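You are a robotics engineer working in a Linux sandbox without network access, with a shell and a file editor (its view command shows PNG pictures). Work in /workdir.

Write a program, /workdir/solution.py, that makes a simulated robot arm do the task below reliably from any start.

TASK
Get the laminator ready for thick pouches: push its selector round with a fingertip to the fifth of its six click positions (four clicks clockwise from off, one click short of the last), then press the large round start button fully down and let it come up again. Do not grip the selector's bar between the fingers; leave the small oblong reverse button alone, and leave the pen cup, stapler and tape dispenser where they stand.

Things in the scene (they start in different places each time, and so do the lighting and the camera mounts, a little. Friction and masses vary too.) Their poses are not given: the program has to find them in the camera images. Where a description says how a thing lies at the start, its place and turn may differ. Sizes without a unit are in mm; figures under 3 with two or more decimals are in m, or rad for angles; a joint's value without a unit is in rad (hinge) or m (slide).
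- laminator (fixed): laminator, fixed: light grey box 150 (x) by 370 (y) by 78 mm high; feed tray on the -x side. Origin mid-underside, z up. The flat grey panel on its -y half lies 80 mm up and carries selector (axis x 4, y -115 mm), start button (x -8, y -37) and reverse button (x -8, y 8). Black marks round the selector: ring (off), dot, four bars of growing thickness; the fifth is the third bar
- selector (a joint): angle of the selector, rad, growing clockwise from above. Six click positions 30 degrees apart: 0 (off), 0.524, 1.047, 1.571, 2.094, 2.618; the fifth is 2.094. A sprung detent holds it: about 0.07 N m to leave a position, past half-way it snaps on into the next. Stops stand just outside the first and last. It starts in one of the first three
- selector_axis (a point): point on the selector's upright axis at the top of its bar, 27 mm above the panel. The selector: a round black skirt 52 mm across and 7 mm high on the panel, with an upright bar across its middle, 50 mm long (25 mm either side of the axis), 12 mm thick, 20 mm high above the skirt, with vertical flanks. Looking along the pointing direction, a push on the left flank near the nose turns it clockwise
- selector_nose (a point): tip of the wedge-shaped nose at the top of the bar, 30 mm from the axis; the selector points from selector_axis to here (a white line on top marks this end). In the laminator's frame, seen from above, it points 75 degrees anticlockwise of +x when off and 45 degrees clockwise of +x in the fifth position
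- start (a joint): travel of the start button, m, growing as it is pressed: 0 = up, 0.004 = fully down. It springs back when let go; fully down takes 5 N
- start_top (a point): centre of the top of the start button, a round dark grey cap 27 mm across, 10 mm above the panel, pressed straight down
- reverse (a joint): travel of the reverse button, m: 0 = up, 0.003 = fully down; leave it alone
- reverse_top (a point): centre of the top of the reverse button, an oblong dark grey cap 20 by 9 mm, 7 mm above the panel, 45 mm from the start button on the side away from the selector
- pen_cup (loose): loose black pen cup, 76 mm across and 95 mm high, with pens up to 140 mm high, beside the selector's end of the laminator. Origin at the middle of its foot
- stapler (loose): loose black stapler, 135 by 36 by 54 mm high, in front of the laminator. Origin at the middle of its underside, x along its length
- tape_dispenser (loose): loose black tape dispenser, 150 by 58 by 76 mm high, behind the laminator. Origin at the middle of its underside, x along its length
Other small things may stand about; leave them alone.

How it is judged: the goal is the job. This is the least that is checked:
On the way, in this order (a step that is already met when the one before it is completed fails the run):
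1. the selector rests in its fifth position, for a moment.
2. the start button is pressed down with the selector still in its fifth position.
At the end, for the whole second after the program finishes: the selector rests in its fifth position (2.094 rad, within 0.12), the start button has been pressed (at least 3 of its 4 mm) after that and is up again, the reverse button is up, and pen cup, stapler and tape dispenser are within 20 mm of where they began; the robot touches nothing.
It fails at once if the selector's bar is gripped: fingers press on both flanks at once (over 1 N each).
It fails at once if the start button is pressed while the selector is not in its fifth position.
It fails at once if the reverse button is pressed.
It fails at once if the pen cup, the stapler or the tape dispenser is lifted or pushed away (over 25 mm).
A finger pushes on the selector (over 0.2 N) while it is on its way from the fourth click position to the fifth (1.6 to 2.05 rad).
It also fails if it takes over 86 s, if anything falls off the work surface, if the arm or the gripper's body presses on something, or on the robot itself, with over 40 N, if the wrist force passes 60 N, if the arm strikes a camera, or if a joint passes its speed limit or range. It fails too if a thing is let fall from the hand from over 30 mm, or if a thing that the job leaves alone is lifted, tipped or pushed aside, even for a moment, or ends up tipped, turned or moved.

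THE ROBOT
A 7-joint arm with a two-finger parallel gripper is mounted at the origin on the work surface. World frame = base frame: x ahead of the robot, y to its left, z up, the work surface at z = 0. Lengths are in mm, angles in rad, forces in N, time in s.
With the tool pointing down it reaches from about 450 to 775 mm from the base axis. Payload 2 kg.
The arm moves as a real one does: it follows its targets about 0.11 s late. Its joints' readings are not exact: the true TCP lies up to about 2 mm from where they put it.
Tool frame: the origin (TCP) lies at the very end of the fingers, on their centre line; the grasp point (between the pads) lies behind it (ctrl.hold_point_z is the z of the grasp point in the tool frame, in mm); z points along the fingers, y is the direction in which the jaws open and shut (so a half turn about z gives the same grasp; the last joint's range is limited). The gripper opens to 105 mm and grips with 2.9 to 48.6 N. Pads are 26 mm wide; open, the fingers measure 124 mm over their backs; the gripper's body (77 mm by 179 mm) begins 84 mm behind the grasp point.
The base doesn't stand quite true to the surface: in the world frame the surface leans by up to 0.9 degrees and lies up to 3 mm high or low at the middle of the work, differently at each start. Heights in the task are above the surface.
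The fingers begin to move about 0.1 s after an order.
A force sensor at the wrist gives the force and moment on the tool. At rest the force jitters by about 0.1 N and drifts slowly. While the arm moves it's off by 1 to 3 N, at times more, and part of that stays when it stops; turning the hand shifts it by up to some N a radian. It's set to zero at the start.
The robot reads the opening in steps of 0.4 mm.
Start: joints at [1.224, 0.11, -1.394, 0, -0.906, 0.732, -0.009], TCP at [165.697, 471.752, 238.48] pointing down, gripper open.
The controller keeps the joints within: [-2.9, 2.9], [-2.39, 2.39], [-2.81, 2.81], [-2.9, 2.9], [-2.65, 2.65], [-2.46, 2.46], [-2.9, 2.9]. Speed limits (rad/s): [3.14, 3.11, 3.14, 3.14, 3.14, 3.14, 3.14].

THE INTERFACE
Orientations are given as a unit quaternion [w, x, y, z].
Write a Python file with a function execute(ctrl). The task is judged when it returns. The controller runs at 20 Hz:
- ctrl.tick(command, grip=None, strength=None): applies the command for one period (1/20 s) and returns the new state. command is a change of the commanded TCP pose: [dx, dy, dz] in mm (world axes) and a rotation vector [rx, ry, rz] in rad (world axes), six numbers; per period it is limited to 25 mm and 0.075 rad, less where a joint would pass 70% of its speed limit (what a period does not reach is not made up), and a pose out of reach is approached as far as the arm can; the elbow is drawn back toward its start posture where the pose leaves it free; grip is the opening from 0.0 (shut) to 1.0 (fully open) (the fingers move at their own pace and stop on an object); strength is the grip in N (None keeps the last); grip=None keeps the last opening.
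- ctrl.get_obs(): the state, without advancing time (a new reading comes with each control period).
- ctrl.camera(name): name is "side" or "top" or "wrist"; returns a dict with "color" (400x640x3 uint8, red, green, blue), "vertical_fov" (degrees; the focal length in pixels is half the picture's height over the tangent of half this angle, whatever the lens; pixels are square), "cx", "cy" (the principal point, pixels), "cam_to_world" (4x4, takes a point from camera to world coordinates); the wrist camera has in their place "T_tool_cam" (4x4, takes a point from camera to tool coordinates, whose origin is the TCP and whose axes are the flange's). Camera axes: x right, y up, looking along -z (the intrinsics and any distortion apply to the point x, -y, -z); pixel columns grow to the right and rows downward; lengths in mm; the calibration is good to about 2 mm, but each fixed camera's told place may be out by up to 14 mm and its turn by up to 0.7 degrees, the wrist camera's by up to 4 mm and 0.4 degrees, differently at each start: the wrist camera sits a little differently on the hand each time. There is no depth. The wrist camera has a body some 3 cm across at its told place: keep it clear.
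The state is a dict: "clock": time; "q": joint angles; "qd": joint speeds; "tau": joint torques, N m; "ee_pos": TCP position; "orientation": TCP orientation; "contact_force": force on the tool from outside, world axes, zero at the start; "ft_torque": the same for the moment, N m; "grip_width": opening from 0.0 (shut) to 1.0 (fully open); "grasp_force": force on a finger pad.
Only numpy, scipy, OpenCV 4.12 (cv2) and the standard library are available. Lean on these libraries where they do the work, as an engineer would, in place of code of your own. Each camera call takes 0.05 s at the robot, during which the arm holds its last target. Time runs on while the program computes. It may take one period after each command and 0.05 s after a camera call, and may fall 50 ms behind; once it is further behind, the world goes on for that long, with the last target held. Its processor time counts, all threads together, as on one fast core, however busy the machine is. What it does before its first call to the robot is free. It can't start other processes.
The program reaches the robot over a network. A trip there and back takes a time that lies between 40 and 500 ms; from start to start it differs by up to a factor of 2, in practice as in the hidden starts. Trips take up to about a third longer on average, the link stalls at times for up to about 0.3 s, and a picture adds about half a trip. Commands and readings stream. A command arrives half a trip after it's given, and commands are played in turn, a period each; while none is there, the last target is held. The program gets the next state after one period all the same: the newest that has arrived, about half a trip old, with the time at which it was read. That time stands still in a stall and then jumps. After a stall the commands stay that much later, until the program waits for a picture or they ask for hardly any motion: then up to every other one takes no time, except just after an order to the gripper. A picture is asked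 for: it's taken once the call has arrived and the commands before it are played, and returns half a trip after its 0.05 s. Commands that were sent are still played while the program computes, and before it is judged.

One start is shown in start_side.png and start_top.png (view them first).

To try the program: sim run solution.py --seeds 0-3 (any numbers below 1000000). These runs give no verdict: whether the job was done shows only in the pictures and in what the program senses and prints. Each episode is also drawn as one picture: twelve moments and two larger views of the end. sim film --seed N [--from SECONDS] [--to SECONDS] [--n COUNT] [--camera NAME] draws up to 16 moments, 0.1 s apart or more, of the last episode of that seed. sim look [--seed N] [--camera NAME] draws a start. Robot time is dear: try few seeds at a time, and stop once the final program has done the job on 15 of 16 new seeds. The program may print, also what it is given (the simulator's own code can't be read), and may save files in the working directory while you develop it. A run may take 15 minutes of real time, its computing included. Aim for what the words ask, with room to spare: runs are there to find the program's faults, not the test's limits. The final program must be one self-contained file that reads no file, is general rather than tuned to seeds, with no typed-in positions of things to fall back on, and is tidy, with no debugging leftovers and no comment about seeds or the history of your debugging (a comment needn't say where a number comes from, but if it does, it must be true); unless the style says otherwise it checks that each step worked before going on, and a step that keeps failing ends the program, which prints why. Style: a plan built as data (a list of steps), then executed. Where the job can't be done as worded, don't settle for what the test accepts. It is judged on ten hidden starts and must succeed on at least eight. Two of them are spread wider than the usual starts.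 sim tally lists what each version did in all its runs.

View /workdir/start_side.png

View /workdir/start_top.png

```bash
cd /workdir; ls -la; sim --help; sim run --help; sim look --help; nproc; python3 -V
```

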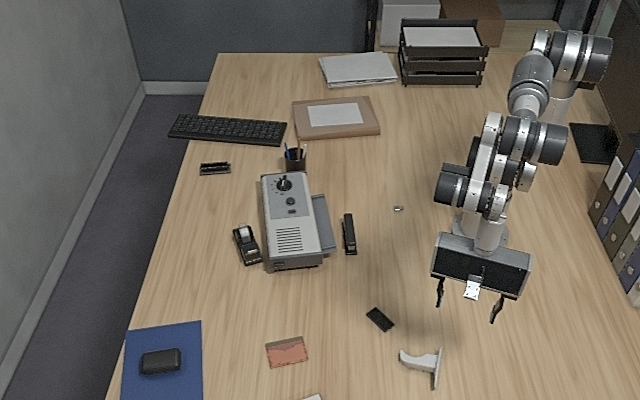

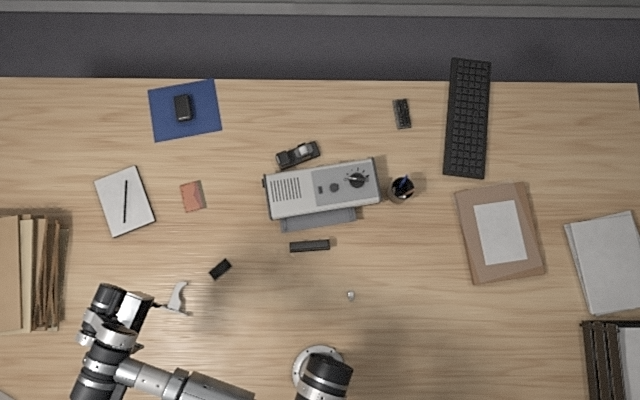

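```text
total 732
drwxr-xr-x  3 agent agent   4096 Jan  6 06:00 .
drwxr-xr-x 23 root  root    4096 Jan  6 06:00 ..
drwxr-xr-x  2 agent agent   4096 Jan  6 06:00 pics
-rw-r--r--  1 agent agent 378133 Jan  1  1970 start_side.png
-rw-r--r--  1 agent agent 354604 Jan  1  1970 start_top.png
usage: sim [-h] {run,look,film,tally} ...

positional arguments:
  {run,look,film,tally}

options:
  -h, --help            show this help message and exit
usage: sim run [-h] [--seeds SEEDS] [--film] program

positional arguments:
  program

options:
  -h, --help     show this help message and exit
  --seeds SEEDS
  --film
usage: sim look [-h] [--seed SEED] [--camera CAMERA]

options:
  -h, --help       show this help message and exit
  --seed SEED
  --camera CAMERA
4
Python 3.13.15
```

```bash
cd /workdir; for s in 1 2 3 4 5 6; do sim look --seed $s --camera top; done; sim look --seed 1 --camera wrist; ls pics
cat > probe.py <<'E'
import numpy as np, cv2, pickle
def execute(ctrl):
    np.set_printoptions(precision=4,suppress=True)
    print(ctrl.get_obs(), ctrl.hold_point_z, [a for a in dir(ctrl) if a[0]!='_'])
    for n in ['top','side','wrist']:
        c=ctrl.camera(n); print(n,{k:v for k,v in c.items() if k!='color'}, ctrl.get_obs()['clock'])
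E
sim run probe.py --seeds 1
```

```text
picture: /workdir/pics/look_1.png
picture: /workdir/pics/look_2.png
picture: /workdir/pics/look_3.png
picture: /workdir/pics/look_4.png
picture: /workdir/pics/look_5.png
picture: /workdir/pics/look_6.png
picture: /workdir/pics/look_7.png
look_1.png
look_2.png
look_3.png
look_4.png
look_5.png
look_6.png
look_7.png
seed 1: ran (2.69 s)
  peaks (forces smoothed over 0.04 s; joint_speed as a share of its limit): {'wrist_N': 0.01, 'joint_speed': 0.0}
  printed:
    {'clock': 0.0, 'q': array([ 1.2241,  0.1107, -1.3946,  0.0001, -0.9061,  0.7317, -0.0089]), 'qd': array([-0.0016, -0.0002,  0.0017,  0.0017,  0.0003,  0.0003,  0.0009]), 'tau': array([ -0.2736, -20.9038,  17.6284,  -0.5836,   1.489 ,  -0.0131,
             0.0082]), 'ee_pos': array([165.5634, 471.4949, 237.8737]), 'orientation': array([-0.0006, -0.5782,  0.8159, -0.0004]), 'contact_force': array([0., 0., 0.]), 'ft_torque': array([ 0.0037, -0.0084,  0.0025]), 'grasp_force': 0.0, 'grip_width': 1.0011409013120367} -11.5 ['IKError', 'camera', 'get_obs', 'hold_point_z', 'tick']
    top {'vertical_fov': 47.541031823525884, 'cx': 318.95069861000826, 'cy': 197.74403928048673, 'cam_to_world': array([[  -0.0373,    0.982 ,   -0.1852,  264.8081],
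           [  -0.9992,   -0.039 ,   -0.006 ,   18.2673],
           [  -0.0131,    0.1848,    0.9827, 1521.5071],
           [   0.    ,    0.    ,    0.    ,    1.    ]])} 0.3167
    side {'vertical_fov': 40.87789131894547, 'cx': 307.96324143818055, 'cy': 211.6884292071931, 'cam_to_world': array([[  -0.9987,    0.0355,   -0.0364,  479.0882],
           [  -0.0509,   -0.6957,    0.7166, 1165.6468],
           [   0.0001,    0.7175,    0.6966, 1209.4041],
           [   0.    ,    0.    ,    0.    ,    1.    ]])} 0.7
    wrist {'vertical_fov': 56.08274993964848, 'cx': 317.4643754462056, 'cy': 206.24503734764642, 'T_tool_cam': array([[   0.    ,   -0.9605,   -0.2782,  -82.8477],
           [  -1.    ,   -0.0002,    0.0006,   23.0865],
           [  -0.0007,    0.2782,   -0.9605, -179.7496],
           [   0.    ,    0.    ,    0.    ,    1.    ]])} 1.25
1 run
```

```bash
cd /workdir; python3 -c "
import cv2,numpy as np
im=[cv2.imread(f'pics/look_{i}.png') for i in range(1,8)]
print([i.shape for i in im])
cv2.imwrite('m.png',np.vstack([np.hstack(im[i:i+2]) for i in (0,2,4)]))"
```

View /workdir/m.png

View /workdir/pics/look_7.png

```text
[(400, 640, 3), (400, 640, 3), (400, 640, 3), (400, 640, 3), (400, 640, 3), (400, 640, 3), (400, 640, 3)]
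```

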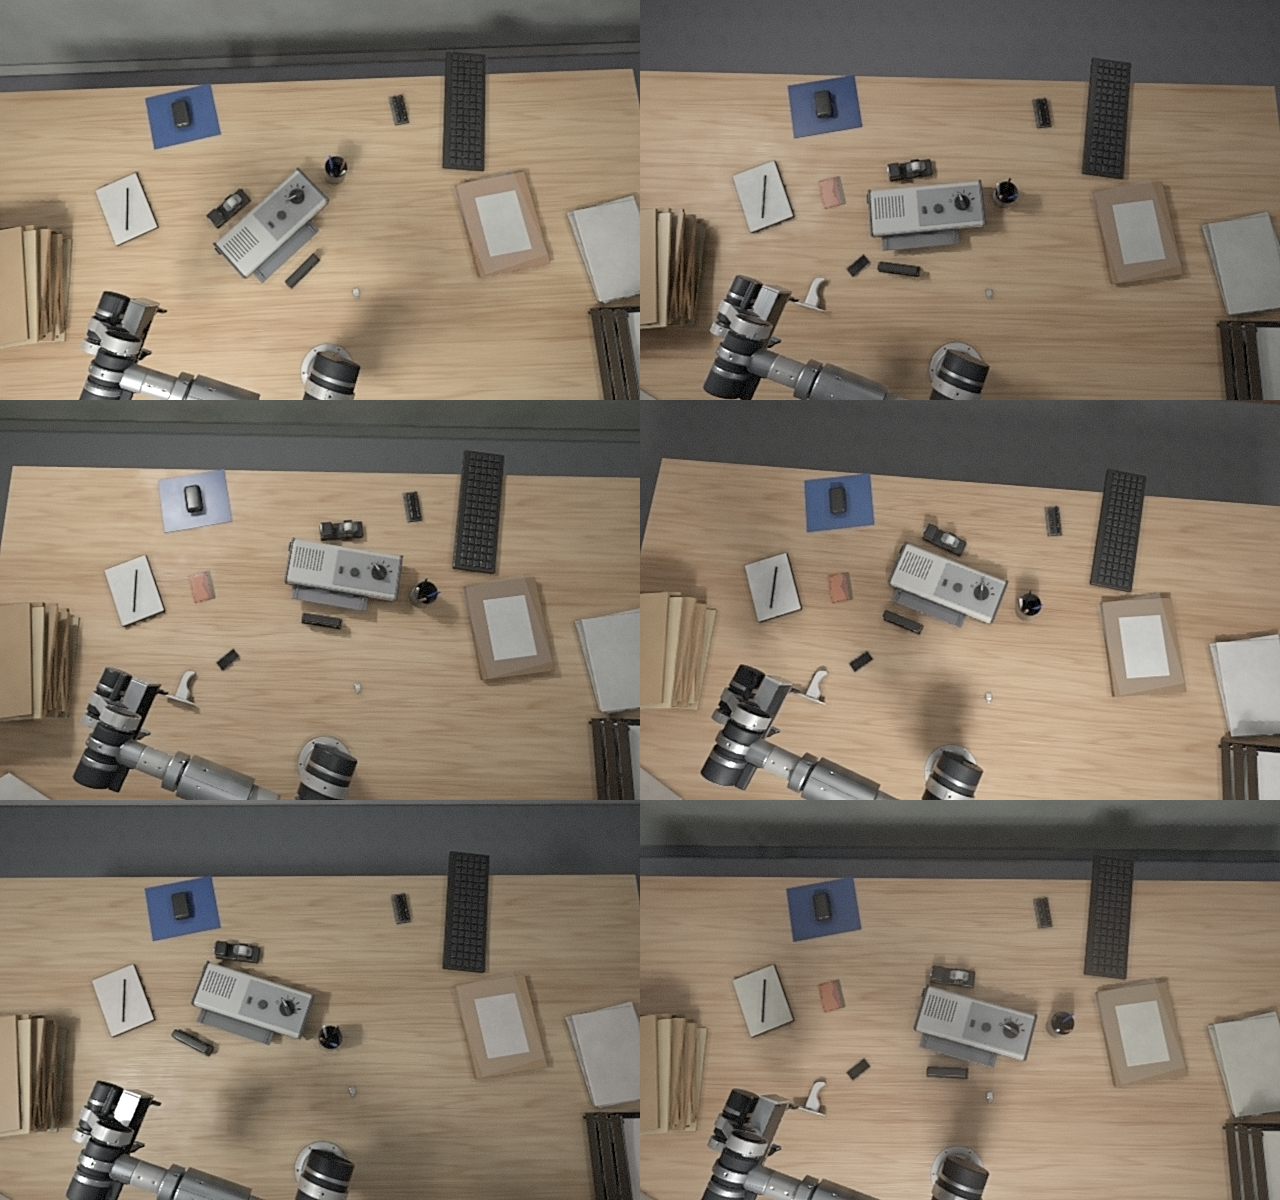

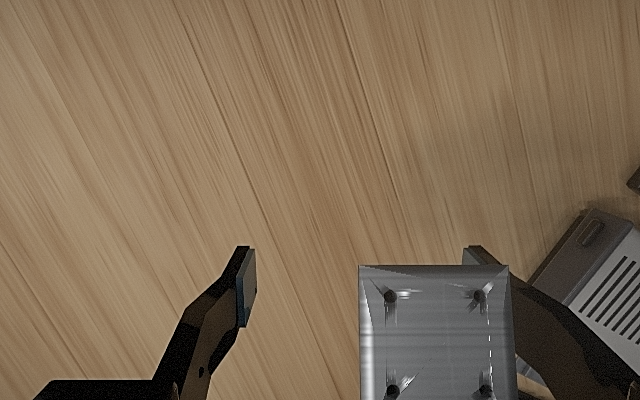

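```bash
cd /workdir; mkdir -p d; cat > probe.py <<'E'
import numpy as np, cv2, pickle
from scipy.spatial.transform import Rotation as R
def rot(o): q=o['orientation']; return R.from_quat([q[1],q[2],q[3],q[0]])
def down(yaw): return R.from_euler('z',yaw)*R.from_euler('x',np.pi)
def execute(ctrl):
    np.set_printoptions(precision=3,suppress=True)
    top=ctrl.camera('top'); o=ctrl.get_obs()
    f=200/np.tan(np.radians(top['vertical_fov']/2)); T=top['cam_to_world']
    def bp(u,v,z):
        d=T[:3,:3]@[(u-top['cx'])/f,-(v-top['cy'])/f,-1]; return T[:3,3]+d*(z-T[2,3])/d[2]
    s=bp(296,195,87); b=bp(282,215,90); print(s,b, np.degrees(rot(o).as_euler('xyz')))
    st={'p':o['ee_pos'].copy(),'r':rot(o)}
    def go(p,r,n):
        p0=st['p'];r0=st['r'];rv=(r*r0.inv()).as_rotvec();l=0
        for i in range(1,n+1):
            t=i/n;t=t*t*(3-2*t)
            ctrl.tick(np.r_[(p-p0)*(t-l),rv*(t-l)],grip=0.0);l=t
        st['p']=np.array(p);st['r']=r
        for i in range(16): o=ctrl.tick(np.zeros(6)); 
        print(o['clock'],o['ee_pos']-p,(rot(o)*r.inv()).as_rotvec(),o['q'],o['contact_force'])
    out=[top]
    for yaw,dz in [(np.pi,140),(np.pi,70),(-np.pi/2,70),(-np.pi/2+0.8,70)]:
        r=down(yaw); go(np.r_[s[:2],80+dz]+r.apply([30,-10,0]),r,50)
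        c=ctrl.camera('wrist'); c['obs']=ctrl.get_obs(); out.append(c)
    out.append(ctrl.camera('side'))
    pickle.dump(out,open('d/p1.pkl','wb'))
    cv2.imwrite('m.png',np.vstack([np.hstack([out[i]['color'],out[i+1]['color']]) for i in (0,2,4)])[...,::-1])
E
sim run probe.py --seeds 1
```

View /workdir/m.png

```text
seed 1: ran (17.47 s, 0.1 s of it while the program computed)
  peaks (forces smoothed over 0.04 s; joint_speed as a share of its limit): {'wrist_N': 0.6, 'joint_speed': 0.31}
  printed:
    [547.014 100.555  87.   ] [483.259 146.837  90.   ] [ 179.994   -0.082 -109.353]
    3.6167 [-0.01   0.435  0.888] [ 0.    -0.002  0.   ] [ 0.166  0.178 -1.362  0.    -0.874  0.726  0.166] [-5.14   0.154 -0.136]
    7.35 [0.198 0.026 0.626] [-0.001 -0.002  0.   ] [ 0.166  0.214 -1.481 -0.001 -0.826  0.619  0.166] [-5.146 -0.136  0.006]
    11.1333 [0.184 0.156 0.378] [ 0.001 -0.    -0.   ] [ 0.117  0.309 -1.371  0.001 -0.801  0.66  -1.453] [1.248 1.333 0.072]
    14.95 [0.095 0.333 0.601] [0.001 0.001 0.   ] [ 0.142  0.364 -1.305  0.001 -0.787  0.687 -2.229] [ 1.845  4.79  -0.075]
seed 1 drawn, picture: /workdir/pics/film_2_1.png
1 run
```

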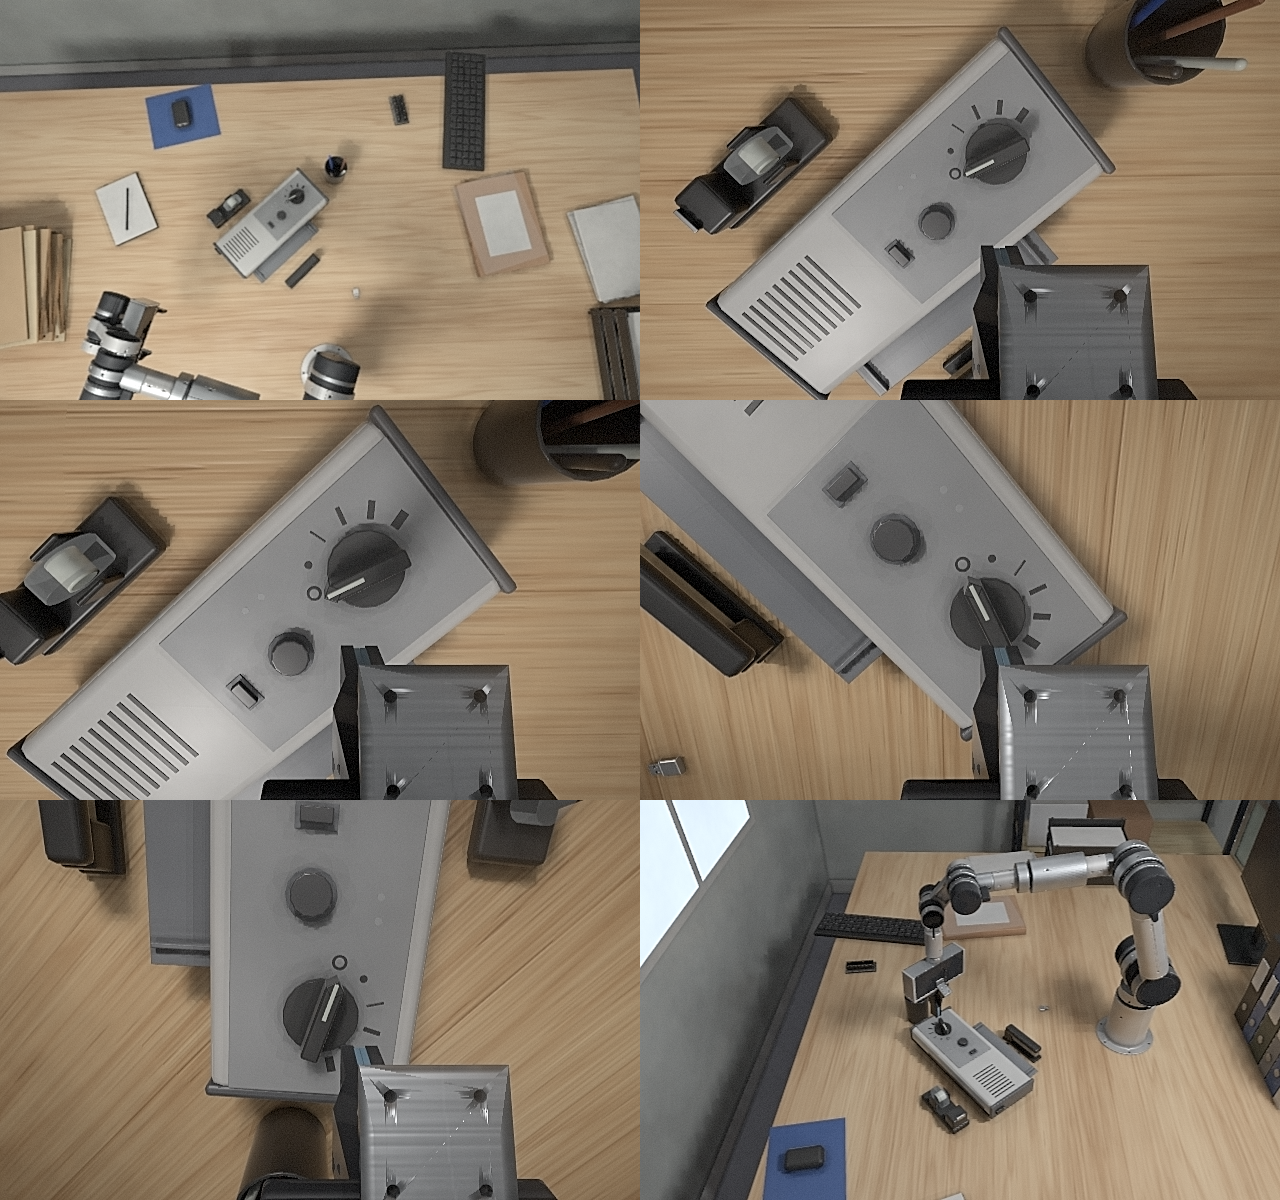

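```bash
cd /workdir; cat > a1.py <<'E'
import numpy as np, cv2, pickle
from scipy.spatial.transform import Rotation as R
out=pickle.load(open('d/p1.pkl','rb'))
def pose(c):
    if 'obs' not in c: return c['cam_to_world']
    o=c['obs'];q=o['orientation'];T=np.eye(4);T[:3,:3]=R.from_quat([*q[1:],q[0]]).as_matrix();T[:3,3]=o['ee_pos'];return T@c['T_tool_cam']
def proj(c,P):
    T=pose(c);p=(P-T[:3,3])@T[:3,:3];f=200/np.tan(np.radians(c['vertical_fov']/2))
    return np.stack([c['cx']+f*p[...,0]/-p[...,2],c['cy']-f*p[...,1]/-p[...,2]],-1)
yaw=np.radians(45);Rz=R.from_euler('z',yaw).as_matrix()
o=np.array([547,100.5,80])-Rz@[4,-115,0]
ims=[]
for c in out[:5]:
    x,y=np.meshgrid(np.arange(-90,90,.5),np.arange(200,-200,-.5))
    uv=proj(c,np.stack([x,y,0*x],-1)@Rz.T+o).astype('f4')
    ims.append(cv2.remap(c['color'],uv,None,cv2.INTER_CUBIC))
cv2.imwrite('m.png',np.hstack(ims)[...,::-1])
w=cv2.imread('pics/look_7.png')
g=lambda a:(255*(a/255)**.6).astype('u1')
cv2.imwrite('m2.png',g(cv2.resize(np.hstack([out[2]['color'][230:350,310:410,::-1],w[230:350,190:290]]),None,fx=6,fy=6,interpolation=cv2.INTER_CUBIC)))
print(proj(out[2],out[2]['obs']['ee_pos']))
E
python3 a1.py
```

View /workdir/m.png

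View /workdir/m2.png

```text
[361.53228507 262.9760417 ]
```

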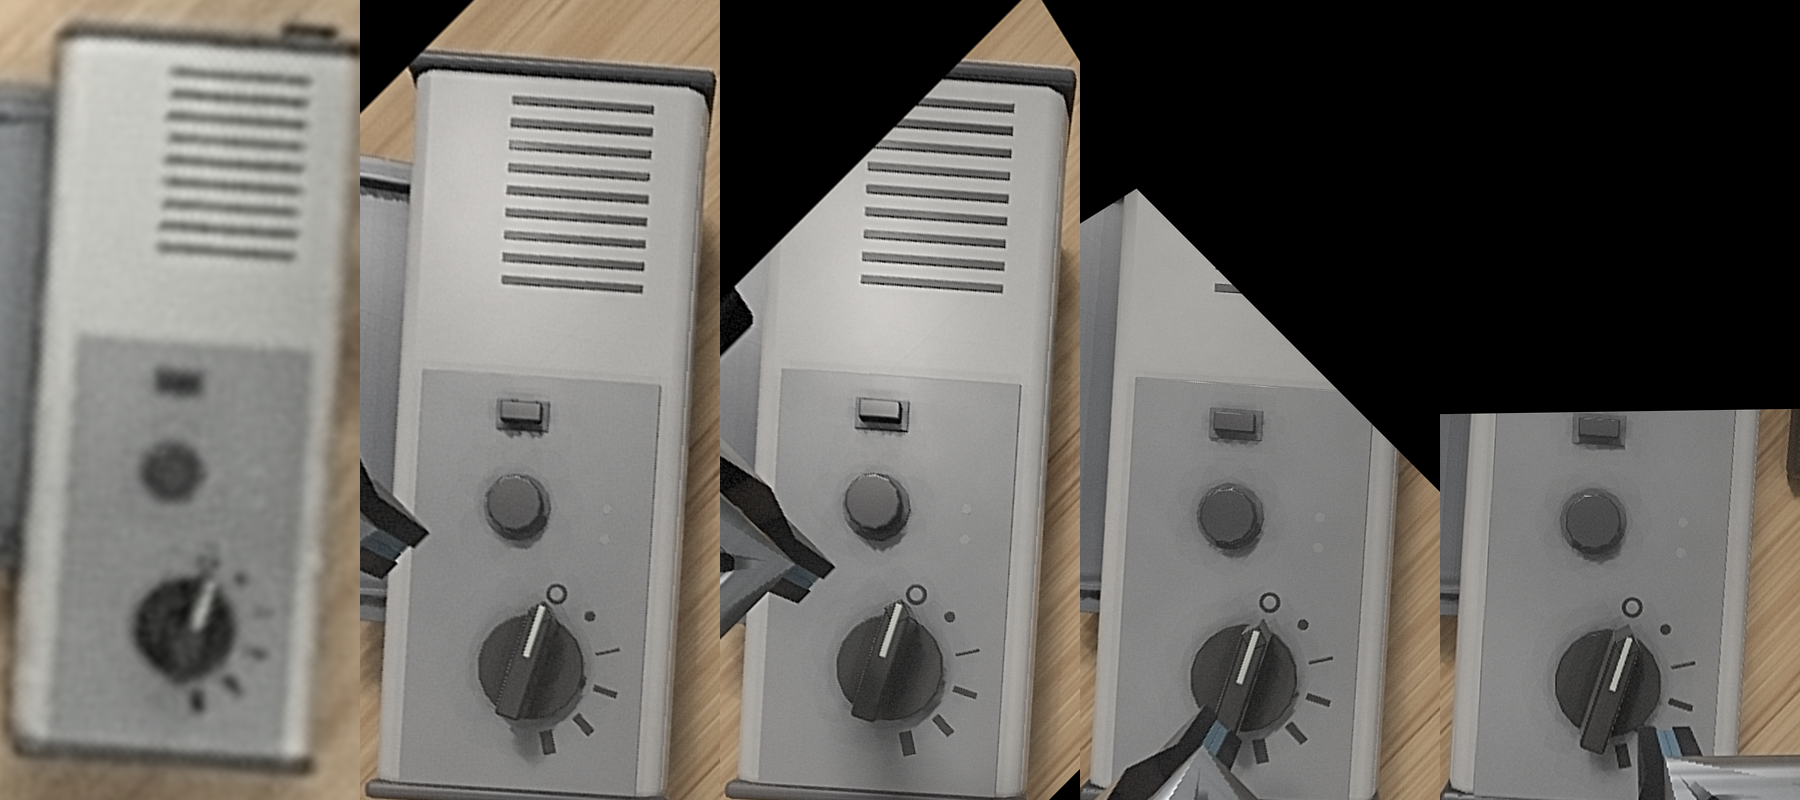

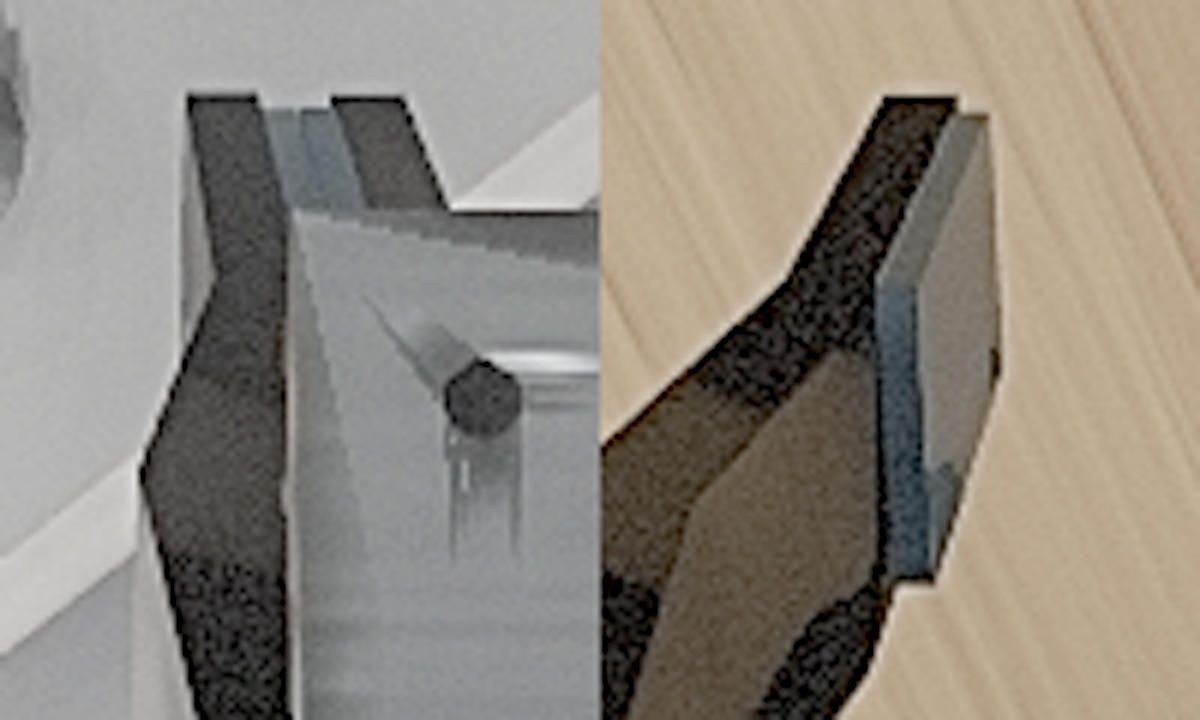

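```bash
cd /workdir; cat >> a1.py <<'E'
from scipy.optimize import least_squares
from scipy import ndimage as ni
seeds=[[(556,594),(590,616),(607,652),(605,692),(583,724),(547,742)],[(916,594),(950,617),(967,652),(965,692),(942,725),(908,743)],[(1269,602),(1302,625),(1320,660),(1318,700),(1295,733),(1260,751)],[(1632,607),(1665,629),(1683,664),(1681,705)]]
obs=[]
for i,ss in enumerate(seeds):
    g=ims[i+1].mean(2).astype('f4');bg=cv2.morphologyEx(cv2.GaussianBlur(g,(0,0),1),cv2.MORPH_CLOSE,np.ones((21,21)));d=1-g/np.maximum(bg,1)
    lab,_=ni.label(ni.binary_fill_holes(d>.25))
    for k,(u,v) in enumerate(ss):
        m=lab==lab[v,u-360*(i+1)];cy,cx=ni.center_of_mass(m);rect=cv2.minAreaRect(np.argwhere(m)[:,::-1].astype('f4'))
        print(i,k,m.sum()/4,np.array(rect[1])/2)
        obs.append((i+1,k,proj(out[i+1],np.array([-90+cx/2,200-cy/2,0])@Rz.T+o)))
def res(x,pr=False):
    r=[]
    for i,k,uv in obs:
        c=dict(out[i]);D=np.eye(4);D[:3,:3]=R.from_rotvec(x[7:10]).as_matrix();D[:3,3]=x[4:7];c['T_tool_cam']=c['T_tool_cam']@D
        a=x[3]+np.radians(75-30*k);r.append((proj(c,x[:3]+x[10+k]*np.array([np.cos(a),np.sin(a),0]))-uv)/.3)
    if pr:print(np.round(np.array(r)*.3,2))
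    return np.r_[np.ravel(r),x[4:7]/2.5,x[7:10]/.004]
s=least_squares(res,np.r_[547,100,80,.75,np.zeros(6),[38]*6]);print(s.x.round(3));res(s.x,1)
x=s.x;Rz=R.from_euler('z',x[3]).as_matrix();o=x[:3]-Rz@[4,-115,0]
c=dict(out[1]);D=np.eye(4);D[:3,:3]=R.from_rotvec(x[7:10]).as_matrix();D[:3,3]=x[4:7];c['T_tool_cam']=c['T_tool_cam']@D
X,Y=np.meshgrid(np.arange(-100,100,1/3),np.arange(200,-200,-1/3));im=[]
for z in (0,27):
    a=cv2.remap(c['color'],proj(c,np.stack([X,Y,0*X+z],-1)@Rz.T+o).astype('f4'),None,cv2.INTER_CUBIC)
    cv2.drawMarker(a,(312,945),(255,0,0));cv2.circle(a,(276,711),40,(255,0,0));cv2.circle(a,(312,945),78,(255,0,0));im.append(a)
cv2.imwrite('m.png',np.hstack(im)[...,::-1])
E
python3 a1.py
```

View /workdir/m.png

```text
[361.53228507 262.9760417 ]
0 0 86.75 [9.89949417 9.89949417]
0 1 22.5 [5. 5.]
0 2 17.75 [ 1.66698718 12.15919971]
0 3 37.0 [12.17476845  3.00416374]
0 4 54.25 [11.73303509  4.69935751]
0 5 71.75 [11.96308422  6.2757163 ]
1 0 87.25 [10. 10.]
1 1 22.75 [4.5 5. ]
1 2 16.0 [ 1.47087097 11.76696968]
1 3 38.5 [12.17476845  3.16227722]
1 4 54.75 [12.04136467  4.60842323]
1 5 74.5 [11.92285728  6.23181677]
2 0 87.0 [10. 10.]
2 1 23.0 [4.94974709 4.94974709]
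2 2 18.0 [ 1.57146811 11.87331676]
2 3 41.75 [12.31875706  3.40033484]
2 4 56.0 [12.33046532  4.70312214]
2 5 74.25 [11.96308422  6.2757163 ]
3 0 85.5 [10. 10.]
3 1 23.5 [4.94974709 4.94974756]
3 2 20.5 [ 1.95237434 11.87694263]
3 3 42.75 [12.80722523  3.47850537]
[ 5.5709e+02  7.9224e+01  8.2339e+01  7.2500e-01  1.3960e+00  1.5600e+00
  4.7400e-01  2.0000e-03 -4.0000e-03 -1.0000e-03  3.8233e+01  3.8185e+01
  3.8350e+01  3.8053e+01  3.8031e+01  3.8088e+01]
[[-0.01 -0.12]
 [ 0.02 -0.01]
 [ 0.04  0.05]
 [ 0.09 -0.08]
 [ 0.1   0.07]
 [-0.03 -0.04]
 [ 0.05 -0.02]
 [ 0.04  0.06]
 [-0.03  0.11]
 [-0.05 -0.05]
 [ 0.05  0.06]
 [-0.07 -0.03]
 [-0.02 -0.13]
 [-0.15 -0.05]
 [-0.11 -0.15]
 [-0.03  0.05]
 [ 0.11 -0.02]
 [ 0.02 -0.03]
 [ 0.01  0.04]
 [ 0.09  0.08]
 [ 0.03  0.  ]
 [-0.1   0.16]]
```

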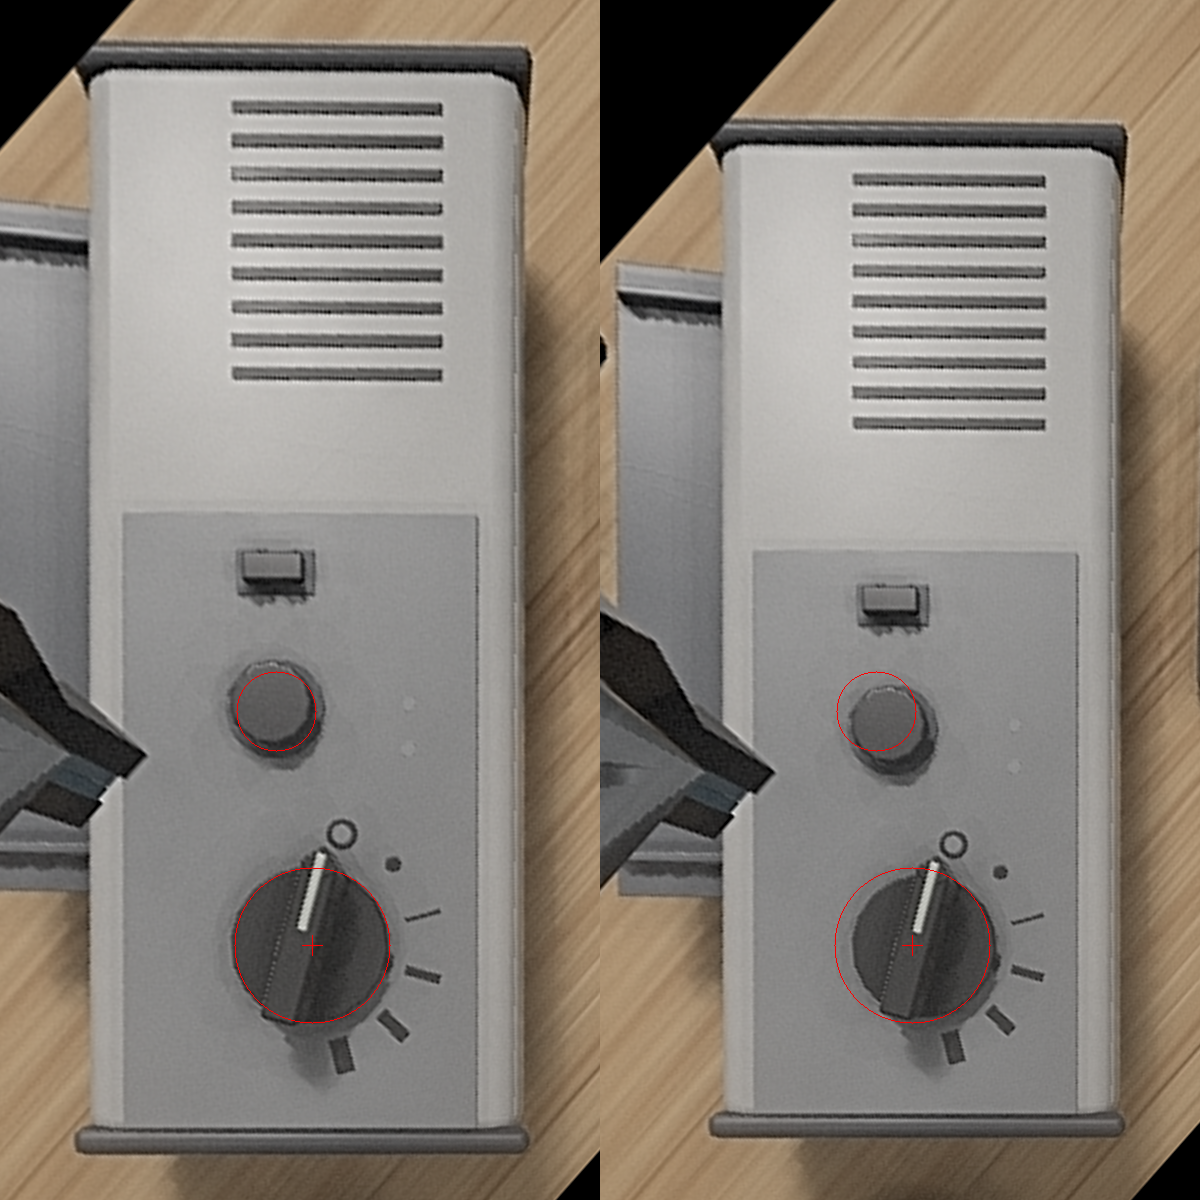

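```bash
cd /workdir; cat > solution.py <<'E'
"""Set a laminator's selector to its fifth click with a fingertip, then press start.

The top camera gives the laminator's rough pose. Wrist pictures of the six marks round
the selector, taken with the hand turned different ways, give its exact pose together
with the wrist camera's mounting error. The shut fingers serve as one fingertip.
Lengths are in mm, angles in rad, forces in N.
"""
from collections import namedtuple

import cv2
import numpy as np
from scipy import ndimage
from scipy.optimize import least_squares
from scipy.spatial.transform import Rotation

cv2.setNumThreads(1)

# The laminator, in the panel frame: its own axes, origin on the panel at the selector's axis.
PANEL_HEIGHT = 80.0
BODY_CENTRE = np.array([-4.0, 115.0, 0.0])
START_TOP = np.array([-12.0, 78.0, 10.0])
START_TRAVEL = 4.0
BAR_TOP = 27.0
BAR_HALF_LENGTH, BAR_HALF_THICKNESS = 25.0, 6.0
OFF_HEADING = np.radians(75)
CLICK = np.radians(30)
GOAL_ANGLE = 4 * CLICK
GOAL_TOLERANCE = 0.08
MARK_RADIUS = 38.0
MARK_HEADINGS = OFF_HEADING - CLICK * np.arange(6)
MARKS = MARK_RADIUS * np.c_[np.cos(MARK_HEADINGS), np.sin(MARK_HEADINGS), np.zeros(6)]

# The hand and its motions. Heights are those of the TCP above the panel.
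PERIOD = 0.05
FINGER_THICKNESS = 9.5
TRAVEL_HEIGHT = 85.0            # clears the pens
PUSH_HEIGHT = 14.0              # between the skirt and the top of the bar
PUSH_LEAD = np.radians(16)      # the finger comes down this far behind the bar
PUSH_SLANT = np.radians(10)     # slant of the finger's back: it meets the flank's outer end
PUSH_SHORT = np.radians(3)      # left for the detent to finish
PUSH_RATE = np.radians(20)      # per second
PRESS_GAP = 7.0                 # the slow press starts this far above the button
PRESS_SPEED = 2.0
PRESS_FORCE = 8.0               # more than the button's spring gives: it is on its stop
BUMP_FORCE = 15.0


class StepFailed(Exception):
    """A step did not work; it may be tried again."""


# ---------------------------------------------------------------- geometry

def wrap(angle):
    return (angle + np.pi) % (2 * np.pi) - np.pi


def about_z(angle):
    return Rotation.from_euler("z", angle)


def pointing_down(yaw):
    return about_z(yaw) * Rotation.from_euler("x", np.pi)


def transform(rotation, position):
    matrix = np.eye(4)
    matrix[:3, :3], matrix[:3, 3] = rotation.as_matrix(), position
    return matrix


class Frame(namedtuple("Frame", "origin yaw")):
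    """An upright frame in the world."""

    def to_world(self, points):
        points = np.asarray(points, float)
        return points @ about_z(self.yaw).as_matrix().T + self.origin

    def easy_yaw(self):
        """The hand's yaw above this frame that has the last joint near mid-range."""
        return np.arctan2(self.origin[1], self.origin[0]) + np.pi


class View:
    """A picture with its camera's pose and intrinsics."""

    def __init__(self, shot, cam_to_world):
        self.grey = cv2.cvtColor(shot["color"], cv2.COLOR_RGB2GRAY).astype(np.float32)
        self.focal = len(self.grey) / 2 / np.tan(np.radians(shot["vertical_fov"]) / 2)
        self.centre = np.array([shot["cx"], shot["cy"]])
        self.pose = cam_to_world

    def project(self, points, mount=np.eye(4)):
        """Pixels of world points; mount corrects the camera's pose."""
        pose = self.pose @ mount
        local = (points - pose[:3, 3]) @ pose[:3, :3]
        return self.centre + self.focal * local[..., :2] * [1, -1] / -local[..., 2:]

    def sample(self, points, mount=np.eye(4)):
        """Brightness at a 2-D array of world points."""
        pixels = self.project(points, mount).astype(np.float32)
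        return cv2.remap(self.grey, pixels, None, cv2.INTER_LINEAR,
                         borderMode=cv2.BORDER_REPLICATE)


def grid(half_x, half_y, step):
    """Points of a centred level rectangle, as an image: columns along x, rows along y."""
    nx, ny = int(half_x / step), int(half_y / step)
    x, y = np.meshgrid(step * np.arange(-nx, nx + 1), step * np.arange(-ny, ny + 1))
    return np.dstack([x, y, np.zeros_like(x)])


# ---------------------------------------------------------------- vision

def draw_body(step):
    """The laminator's top, roughly, centred on its body."""
    x, y, _ = np.moveaxis(grid(72, 186, step) + BODY_CENTRE, -1, 0)
    image = np.full(x.shape, 0.75, np.float32)
    image[(abs(x + 4) < 59) & (y < 144)] = 0.55                     # panel
    image[(abs(x - 8) < 35) & (abs(y - 234) < 47)] = 0.58           # vents
    image[abs(y - 115) > 177] = 0.3                                 # end caps
    image[np.hypot(x, y) < 26] = 0.15                               # selector
    image[np.hypot(x - START_TOP[0], y - START_TOP[1]) < 15] = 0.33
    image[(abs(x + 12) < 12) & (abs(y - 123) < 6)] = 0.33           # reverse button
    return cv2.GaussianBlur(image, (0, 0), 0.8)


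def draw_marks(step):
    """The six marks, bright on dark, centred on the selector's axis."""
    points = grid(48, 48, step)
    image = np.zeros(points.shape[:2], bool)
    for k, (mark, heading) in enumerate(zip(MARKS, MARK_HEADINGS)):
        along, across, _ = np.moveaxis((points - mark) @ about_z(heading).as_matrix(), -1, 0)
        if k == 0:
            image |= abs(np.hypot(along, across) - 4.2) < 1.1
        elif k == 1:
            image |= np.hypot(along, across) < 2.6
        else:
            image |= (abs(along) < 6) & (abs(across) < 0.8 * (k - 1))
    return image.astype(np.float32)


def best_match(image, step, template, turns):
    """Find a template in a centred image; returns its score, offset and turn."""
    middle = (np.array(image.shape[::-1]) - 1) / 2
    best = (-1.0, None, None)
    for turn in turns:
        warp = cv2.getRotationMatrix2D(tuple(middle), np.degrees(turn), 1.0)
        turned = cv2.warpAffine(image, warp, image.shape[::-1], borderMode=cv2.BORDER_REFLECT)
        scores = cv2.matchTemplate(turned, template, cv2.TM_CCOEFF_NORMED)
        _, score, _, corner = cv2.minMaxLoc(scores)
        if score > best[0]:
            offset = step * (corner + (np.array(template.shape[::-1]) - 1) / 2 - middle)
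            best = (score, about_z(turn).apply([*offset, 0.0]), turn)
    return best


def find_body(view):
    """The rough panel frame, searched for over the whole workspace and every turn."""
    step = 4.0
    workspace = np.array([550.0, 0.0, PANEL_HEIGHT])
    image = view.sample(grid(600, 600, step) + workspace)
    score, offset, yaw = best_match(image, step, draw_body(step),
                                    np.radians(np.arange(-180, 180, 3)))
    if score < 0.55:
        raise StepFailed(f"no laminator in the top picture (best match {score:.2f})")
    return Frame(workspace + offset - about_z(yaw).apply(BODY_CENTRE), yaw)


def darkness(view, points, step, mount):
    """How much darker small features are than what surrounds them, from 0 to 1."""
    image = cv2.GaussianBlur(view.sample(points, mount), (0, 0), 0.5 / step)
    size = 2 * int(5.5 / step) + 1
    disc = cv2.getStructuringElement(cv2.MORPH_ELLIPSE, (size, size))
    return 1 - image / np.maximum(cv2.morphologyEx(image, cv2.MORPH_CLOSE, disc), 1)


def find_marks(view, panel, mount):
    """Pixels of the marks seen near where `panel` puts them, by index of the mark."""
    dark = darkness(view, panel.to_world(grid(105, 105, 1.0)), 1.0, mount)
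    score, offset, turn = best_match(
        cv2.GaussianBlur(dark, (0, 0), 1), 1.0, cv2.GaussianBlur(draw_marks(1.0), (0, 0), 1),
        np.radians(np.arange(-10, 11, 2)))
    panel = Frame(panel.to_world(offset), panel.yaw + turn)

    step = 0.5
    points = grid(56, 56, step)
    dark = darkness(view, panel.to_world(points), step, mount)
    dark[np.linalg.norm(points, axis=-1) < MARK_RADIUS - 8] = 0
    areas = step ** 2 * ndimage.sum_labels(*_filled_blobs(draw_marks(step) > 0, points))
    found = {}
    for k, mark in enumerate(MARKS):
        near = np.linalg.norm(points - mark, axis=-1) < 9
        labels, count = ndimage.label(ndimage.binary_fill_holes(
            near & (dark > 0.5 * dark[near].max())))
        if count == 0:
            continue
        blob = labels == 1 + np.argmax(np.bincount(labels.ravel())[1:])
        centre = points[blob].mean(axis=0)
        if np.linalg.norm(centre - mark) < 2.5 and 0.6 < step ** 2 * blob.sum() / MARK_AREAS[k] < 1.7:
            found[k] = view.project(panel.to_world(centre), mount)
    if len(found) < 4:
        raise StepFailed(f"only {len(found)} of the selector's marks seen (match {score:.2f})")
    return found


def fit_panel(sightings, guess):
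    """Fit the panel frame and the wrist camera's mount to all sightings of the marks."""
    def unpack(x):
        return Frame(x[:3], x[3]), transform(Rotation.from_rotvec(x[7:]), x[4:7])

    def pixel_errors(x):
        panel, mount = unpack(x)
        marks = panel.to_world(MARKS)
        return np.concatenate([view.project(marks[list(found)], mount) - list(found.values())
                               for view, found in sightings]).ravel()

    def residuals(x):
        """Errors and priors, each over its expected spread."""
        return np.r_[pixel_errors(x) / 0.4, (x[2] - PANEL_HEIGHT) / 3, x[4:7] / 2.3, x[7:] / 0.004]

    fit = least_squares(residuals, np.r_[guess.origin, guess.yaw, np.zeros(6)],
                        loss="soft_l1", f_scale=2.0, x_scale="jac")
    error = np.median(abs(pixel_errors(fit.x)))
    if error > 1.0:
        raise StepFailed(f"the pictures of the marks disagree by {error:.1f} pixels")
    return unpack(fit.x)


def read_selector(view, panel, mount):
    """The selector's angle, from the white line on top of its bar."""
    angles = np.radians(np.arange(-20, 170, 0.5))
    heading = (OFF_HEADING - angles)[:, None]
    along = np.arange(7.0, 26.0)

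    def brightness(across):
        x = along * np.cos(heading) - across * np.sin(heading)
        y = along * np.sin(heading) + across * np.cos(heading)
        return view.sample(panel.to_world(np.dstack([x, y, np.full_like(x, BAR_TOP)])), mount)

    line = (brightness(-0.8) + brightness(0.0) + brightness(0.8)) / 3
    beside = np.maximum(brightness(-3.8), brightness(3.8))
    contrast = ndimage.gaussian_filter1d((1 - beside / np.maximum(line, 1)).mean(axis=1), 2)
    if contrast.max() < 0.15:
        raise StepFailed("the selector's white line is not to be seen")
    return angles[np.argmax(contrast)]


# ---------------------------------------------------------------- motion

class Arm:
    """Moves the shut hand, pointing down. A pose is [x, y, z, yaw]."""

    def __init__(self, ctrl):
        self.ctrl = ctrl
        self.obs = ctrl.get_obs()
        self.position, self.rotation = self.measured()
        heading = self.rotation.apply([1, 0, 0])
        self.yaw = np.arctan2(heading[1], heading[0]) % (2 * np.pi)

    @property
    def pose(self):
        """The commanded pose."""
        return np.r_[self.position, self.yaw]

    def measured(self):
        return (np.array(self.obs["ee_pos"]),
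                Rotation.from_quat(np.roll(self.obs["orientation"], -1)))

    def command(self, pose):
        rotation = pointing_down(pose[3])
        change = np.r_[pose[:3] - self.position, (rotation * self.rotation.inv()).as_rotvec()]
        self.obs = self.ctrl.tick(change, grip=0.0, strength=30.0)
        self.position, self.rotation, self.yaw = np.array(pose[:3]), rotation, pose[3]

    def follow(self, poses, stop=None):
        """Send one pose a period; returns True if stop(force) ended the motion early."""
        for pose in poses:
            self.command(pose)
            if stop is not None and stop(np.array(self.obs["contact_force"])):
                return True
        return False

    def line(self, pose, speed, turn_rate=0.9):
        """Poses from here to `pose`, easing in and out; the speeds are averages."""
        start, way = self.pose, pose - self.pose
        duration = max(np.linalg.norm(way[:3]) / speed, abs(way[3]) / turn_rate, 0.4)
        t = np.linspace(0, 1, int(duration / PERIOD) + 2)[1:, None]
        return start + way * t * t * (3 - 2 * t)

    def settle(self):
        """Hold until the readings show the arm at rest near its target; returns the force."""
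        recent = []
        for waited in range(60):
            clock = self.obs["clock"]
            self.command(self.pose)
            if self.obs["clock"] > clock:
                recent = recent[-4:] + [self.obs]
            positions = np.array([obs["ee_pos"] for obs in recent])
            if (waited >= 6 and len(recent) == 5 and np.ptp(positions, axis=0).max() < 0.25
                    and np.linalg.norm(positions[-1] - self.position) < 2.5
                    and (self.measured()[1] * self.rotation.inv()).magnitude() < 0.015):
                break
        return np.mean([obs["contact_force"] for obs in recent or [self.obs]], axis=0)

    def move(self, pose, speed=180.0):
        """Go to a pose through free space, making up for any motion the controller dropped."""
        for _ in range(3):
            self.follow(self.line(pose, speed))
            force = self.settle()
            position, rotation = self.measured()
            miss = np.linalg.norm(position - self.position)
            slip = (rotation * self.rotation.inv()).as_rotvec()
            if miss < 2.5 and np.linalg.norm(slip) < 0.015:
                return force
            self.position, self.yaw = position, self.yaw + slip[2]
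            self.rotation = about_z(slip[2]) * self.rotation
        raise StepFailed(f"the arm stays {miss:.0f} mm from {np.round(pose[:3])}")

    def rise(self, height):
        self.follow(self.line(np.r_[self.position[:2], max(height, self.position[2]), self.yaw], 90.0))

    def wrist_view(self):
        shot = self.ctrl.camera("wrist")
        self.obs = self.ctrl.get_obs()
        position, rotation = self.measured()
        return View(shot, transform(rotation, position) @ shot["T_tool_cam"])


# ---------------------------------------------------------------- the steps

class Job:
    """What is known about the laminator, and the steps that act on it."""

    def __init__(self, ctrl):
        self.ctrl = ctrl
        self.arm = Arm(ctrl)
        self.panel = None
        self.mount = np.eye(4)
        self.sightings = []
        self.angle = None

    def travel_z(self):
        return self.panel.origin[2] + TRAVEL_HEIGHT

    def locate(self):
        shot = self.ctrl.camera("top")
        self.panel = find_body(View(shot, shot["cam_to_world"]))

    def survey(self, turn, height=TRAVEL_HEIGHT):
        """Picture the selector from above with the hand turned by `turn`; refine the fit."""
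        yaw = self.panel.easy_yaw() + turn
        standoff = pointing_down(yaw).apply([65.0, -15.0, -height])
        self.arm.move(np.r_[self.panel.origin + standoff, yaw])
        view = self.arm.wrist_view()
        sighting = (view, find_marks(view, self.panel, self.mount))
        self.panel, self.mount = fit_panel(self.sightings + [sighting], self.panel)
        self.sightings.append(sighting)
        self.angle = read_selector(view, self.panel, self.mount)

    def push_poses(self, angles, sense):
        """Hand poses with a finger's back on the bar at these angles; sense 1 is clockwise."""
        headings = self.panel.yaw + OFF_HEADING - angles
        faces = headings - sense * PUSH_SLANT
        positions = (self.panel.origin
                     + about_z(headings).apply([BAR_HALF_LENGTH, sense * BAR_HALF_THICKNESS, PUSH_HEIGHT])
                     + about_z(faces).apply([0, sense * FINGER_THICKNESS, 0]))
        half_turns = np.round((self.panel.easy_yaw() - faces.mean()) / np.pi)
        return np.c_[positions, faces + np.pi * half_turns]

    def selector_is_set(self):
        return abs(self.angle - GOAL_ANGLE) < GOAL_TOLERANCE

    def set_selector(self):
        """Sweep the fingertip round behind the bar to the goal, then look at the result."""
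        arm = self.arm
        if self.angle is None:
            self.survey(0.0)
        if self.selector_is_set():
            return
        sense = np.sign(GOAL_ANGLE - self.angle)
        first, last = self.angle - sense * PUSH_LEAD, GOAL_ANGLE - sense * PUSH_SHORT
        count = int(abs(last - first) / PUSH_RATE / PERIOD) + 2
        back_off = np.linspace(last, last - sense * PUSH_LEAD, 12)
        poses = self.push_poses(np.r_[np.linspace(first, last, count), back_off], sense)
        self.angle = None

        arm.move(np.r_[poses[0, :2], self.travel_z(), poses[0, 3]])
        rest = arm.move(poses[0] + [0, 0, BAR_TOP - PUSH_HEIGHT + 8, 0], speed=90.0)
        if (arm.follow(arm.line(poses[0], 10.0), lambda force: force[2] - rest[2] > 6)
                or arm.settle()[2] - rest[2] > 6):
            raise StepFailed("the finger met something on its way down beside the bar")
        blocked = arm.follow(poses[:count], lambda force: np.linalg.norm(force - rest) > BUMP_FORCE)
        if blocked:
            raise StepFailed("the selector does not give way")
        arm.settle()
        arm.follow(poses[count:])
        arm.rise(self.travel_z())
        self.survey(0.0)
        if not self.selector_is_set():
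            raise StepFailed(f"the selector stands at {self.angle:.2f} rad")

    def press_start(self):
        """Press slowly until the force shows the button on its stop, then let it up."""
        arm = self.arm
        top = np.r_[self.panel.to_world(START_TOP), arm.yaw]
        arm.move(np.r_[top[:2], self.travel_z(), top[3]])
        rest = arm.move(top + [0, 0, PRESS_GAP, 0], speed=90.0)
        depths = np.arange(-PRESS_GAP, START_TRAVEL + PRESS_GAP, PRESS_SPEED * PERIOD)
        arm.follow(top - np.outer(depths, [0, 0, 1, 0]), lambda force: force[2] - rest[2] > PRESS_FORCE)
        force = (arm.settle() - rest)[2]
        arm.move(top + [0, 0, PRESS_GAP, 0], speed=20.0)
        if force < PRESS_FORCE - 1.5:
            raise StepFailed(f"the start button was not felt on its stop ({force:.1f} N)")

    def withdraw(self):
        """Lift clear and make sure that the selector has stayed."""
        self.arm.rise(self.travel_z())
        self.survey(0.0)
        if not self.selector_is_set():
            raise StepFailed(f"the selector has moved to {self.angle:.2f} rad")


Step = namedtuple("Step", "name action arguments tries")

PLAN = [
    Step("find the laminator", Job.locate, {}, 3),
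    Step("look at the panel from high up", Job.survey, {"turn": 0.0, "height": 130.0}, 2),
    Step("look with the hand turned one way", Job.survey, {"turn": -1.3}, 2),
    Step("look with the hand turned the other way", Job.survey, {"turn": 1.3}, 2),
    Step("push the selector to its fifth position", Job.set_selector, {}, 3),
    Step("press the start button", Job.press_start, {}, 2),
    Step("withdraw and check", Job.withdraw, {}, 2),
]


def run_step(job, step):
    for attempt in range(1, step.tries + 1):
        try:
            step.action(job, **step.arguments)
            print(f"{job.arm.obs['clock']:5.1f} s  done: {step.name}")
            return True
        except StepFailed as failure:
            print(f"try {attempt} of {step.tries} to {step.name} failed: {failure}")
            if job.panel is not None:
                job.arm.rise(job.travel_z())
    return False


def execute(ctrl):
    job = Job(ctrl)
    for step in PLAN:
        if not run_step(job, step):
            print(f"giving up: could not {step.name}")
            return
    print(f"the selector stands at {job.angle:.2f} rad and start has been pressed")
E
sed -i '/_filled_blobs/d' solution.py
sed -i 's/^MARKS = .*/&\nMARK_AREAS = [87.0, 22.0, 19.0, 38.0, 57.0, 76.0]     # ring (filled), dot, four bars/' solution.py
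cat > hook.py <<'E'

import pickle, time as _t
_execute=execute
class _C:
    def __init__(s,c): s.c=c; s.log=[]; s.shots=[]; s.tag=''
    def get_obs(s): return s.c.get_obs()
    def tick(s,*a,**k):
        o=s.c.tick(*a,**k); s.log.append((s.tag,np.array(a[0]),o)); return o
    def camera(s,n):
        c=s.c.camera(n); s.shots.append((n,c,s.c.get_obs())); return c
_rs=run_step
_J=[]
def run_step(job,step):
    job.ctrl.tag=step.name; r=_rs(job,step)
    if job.panel is not None:
        _J.append((step.name,np.array(job.panel.origin),job.panel.yaw,job.mount))
        print('      ',np.round(job.panel.origin,1),round(np.degrees(job.panel.yaw),1),job.mount[:3,3].round(1),None if job.angle is None else round(np.degrees(job.angle),1),list(job.sightings[-1][1]) if job.sightings else '')
    return r
def execute(ctrl):
    c=_C(ctrl)
    try: _execute(c)
    finally:
        k=int(abs(c.shots[0][1]['cam_to_world'][0,3])*1000)
        print('log',k); pickle.dump((c.log,c.shots,_J),open(f'd/r{k}.pkl','wb'))
E
cat solution.py hook.py > dev.py; sim run dev.py --seeds 1
```

```text
seed 1: ran (46.88 s, 0.38 s of it while the program computed)
  peaks (forces smoothed over 0.04 s; joint_speed as a share of its limit): {'wrist_N': 13.35, 'joint_speed': 0.47}
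  printed:
      0.0 s  done: find the laminator
           [546. 100.  80.] 42.0 [0. 0. 0.] None 
      4.5 s  done: look at the panel from high up
           [554.3  82.1  81.8] 41.4 [-0.   0.3 -1. ] 0.5 [0, 1, 2, 3, 4, 5]
      7.5 s  done: look with the hand turned one way
           [556.8  79.5  81.4] 41.4 [ 2.4  1.8 -0.4] 0.5 [0, 1, 2, 3, 4, 5]
     12.2 s  done: look with the hand turned the other way
           [556.9  79.3  81.8] 41.4 [ 1.4  2.3 -0.5] 0.0 [0, 1, 2, 3, 4, 5]
     29.9 s  done: push the selector to its fifth position
           [556.9  79.4  81.9] 41.4 [ 1.5  2.4 -0.5] 119.5 [0, 1, 2, 3, 4, 5]
     42.1 s  done: press the start button
           [556.9  79.4  81.9] 41.4 [ 1.5  2.4 -0.5] 119.5 [0, 1, 2, 3, 4, 5]
     45.3 s  done: withdraw and check
           [556.9  79.4  81.9] 41.3 [ 1.5  2.4 -0.5] 119.5 [0, 1, 2, 3, 4, 5]
    the selector stands at 2.09 rad and start has been pressed
    log 264808
seed 1 drawn, picture: /workdir/pics/film_3_1.png
1 run
```

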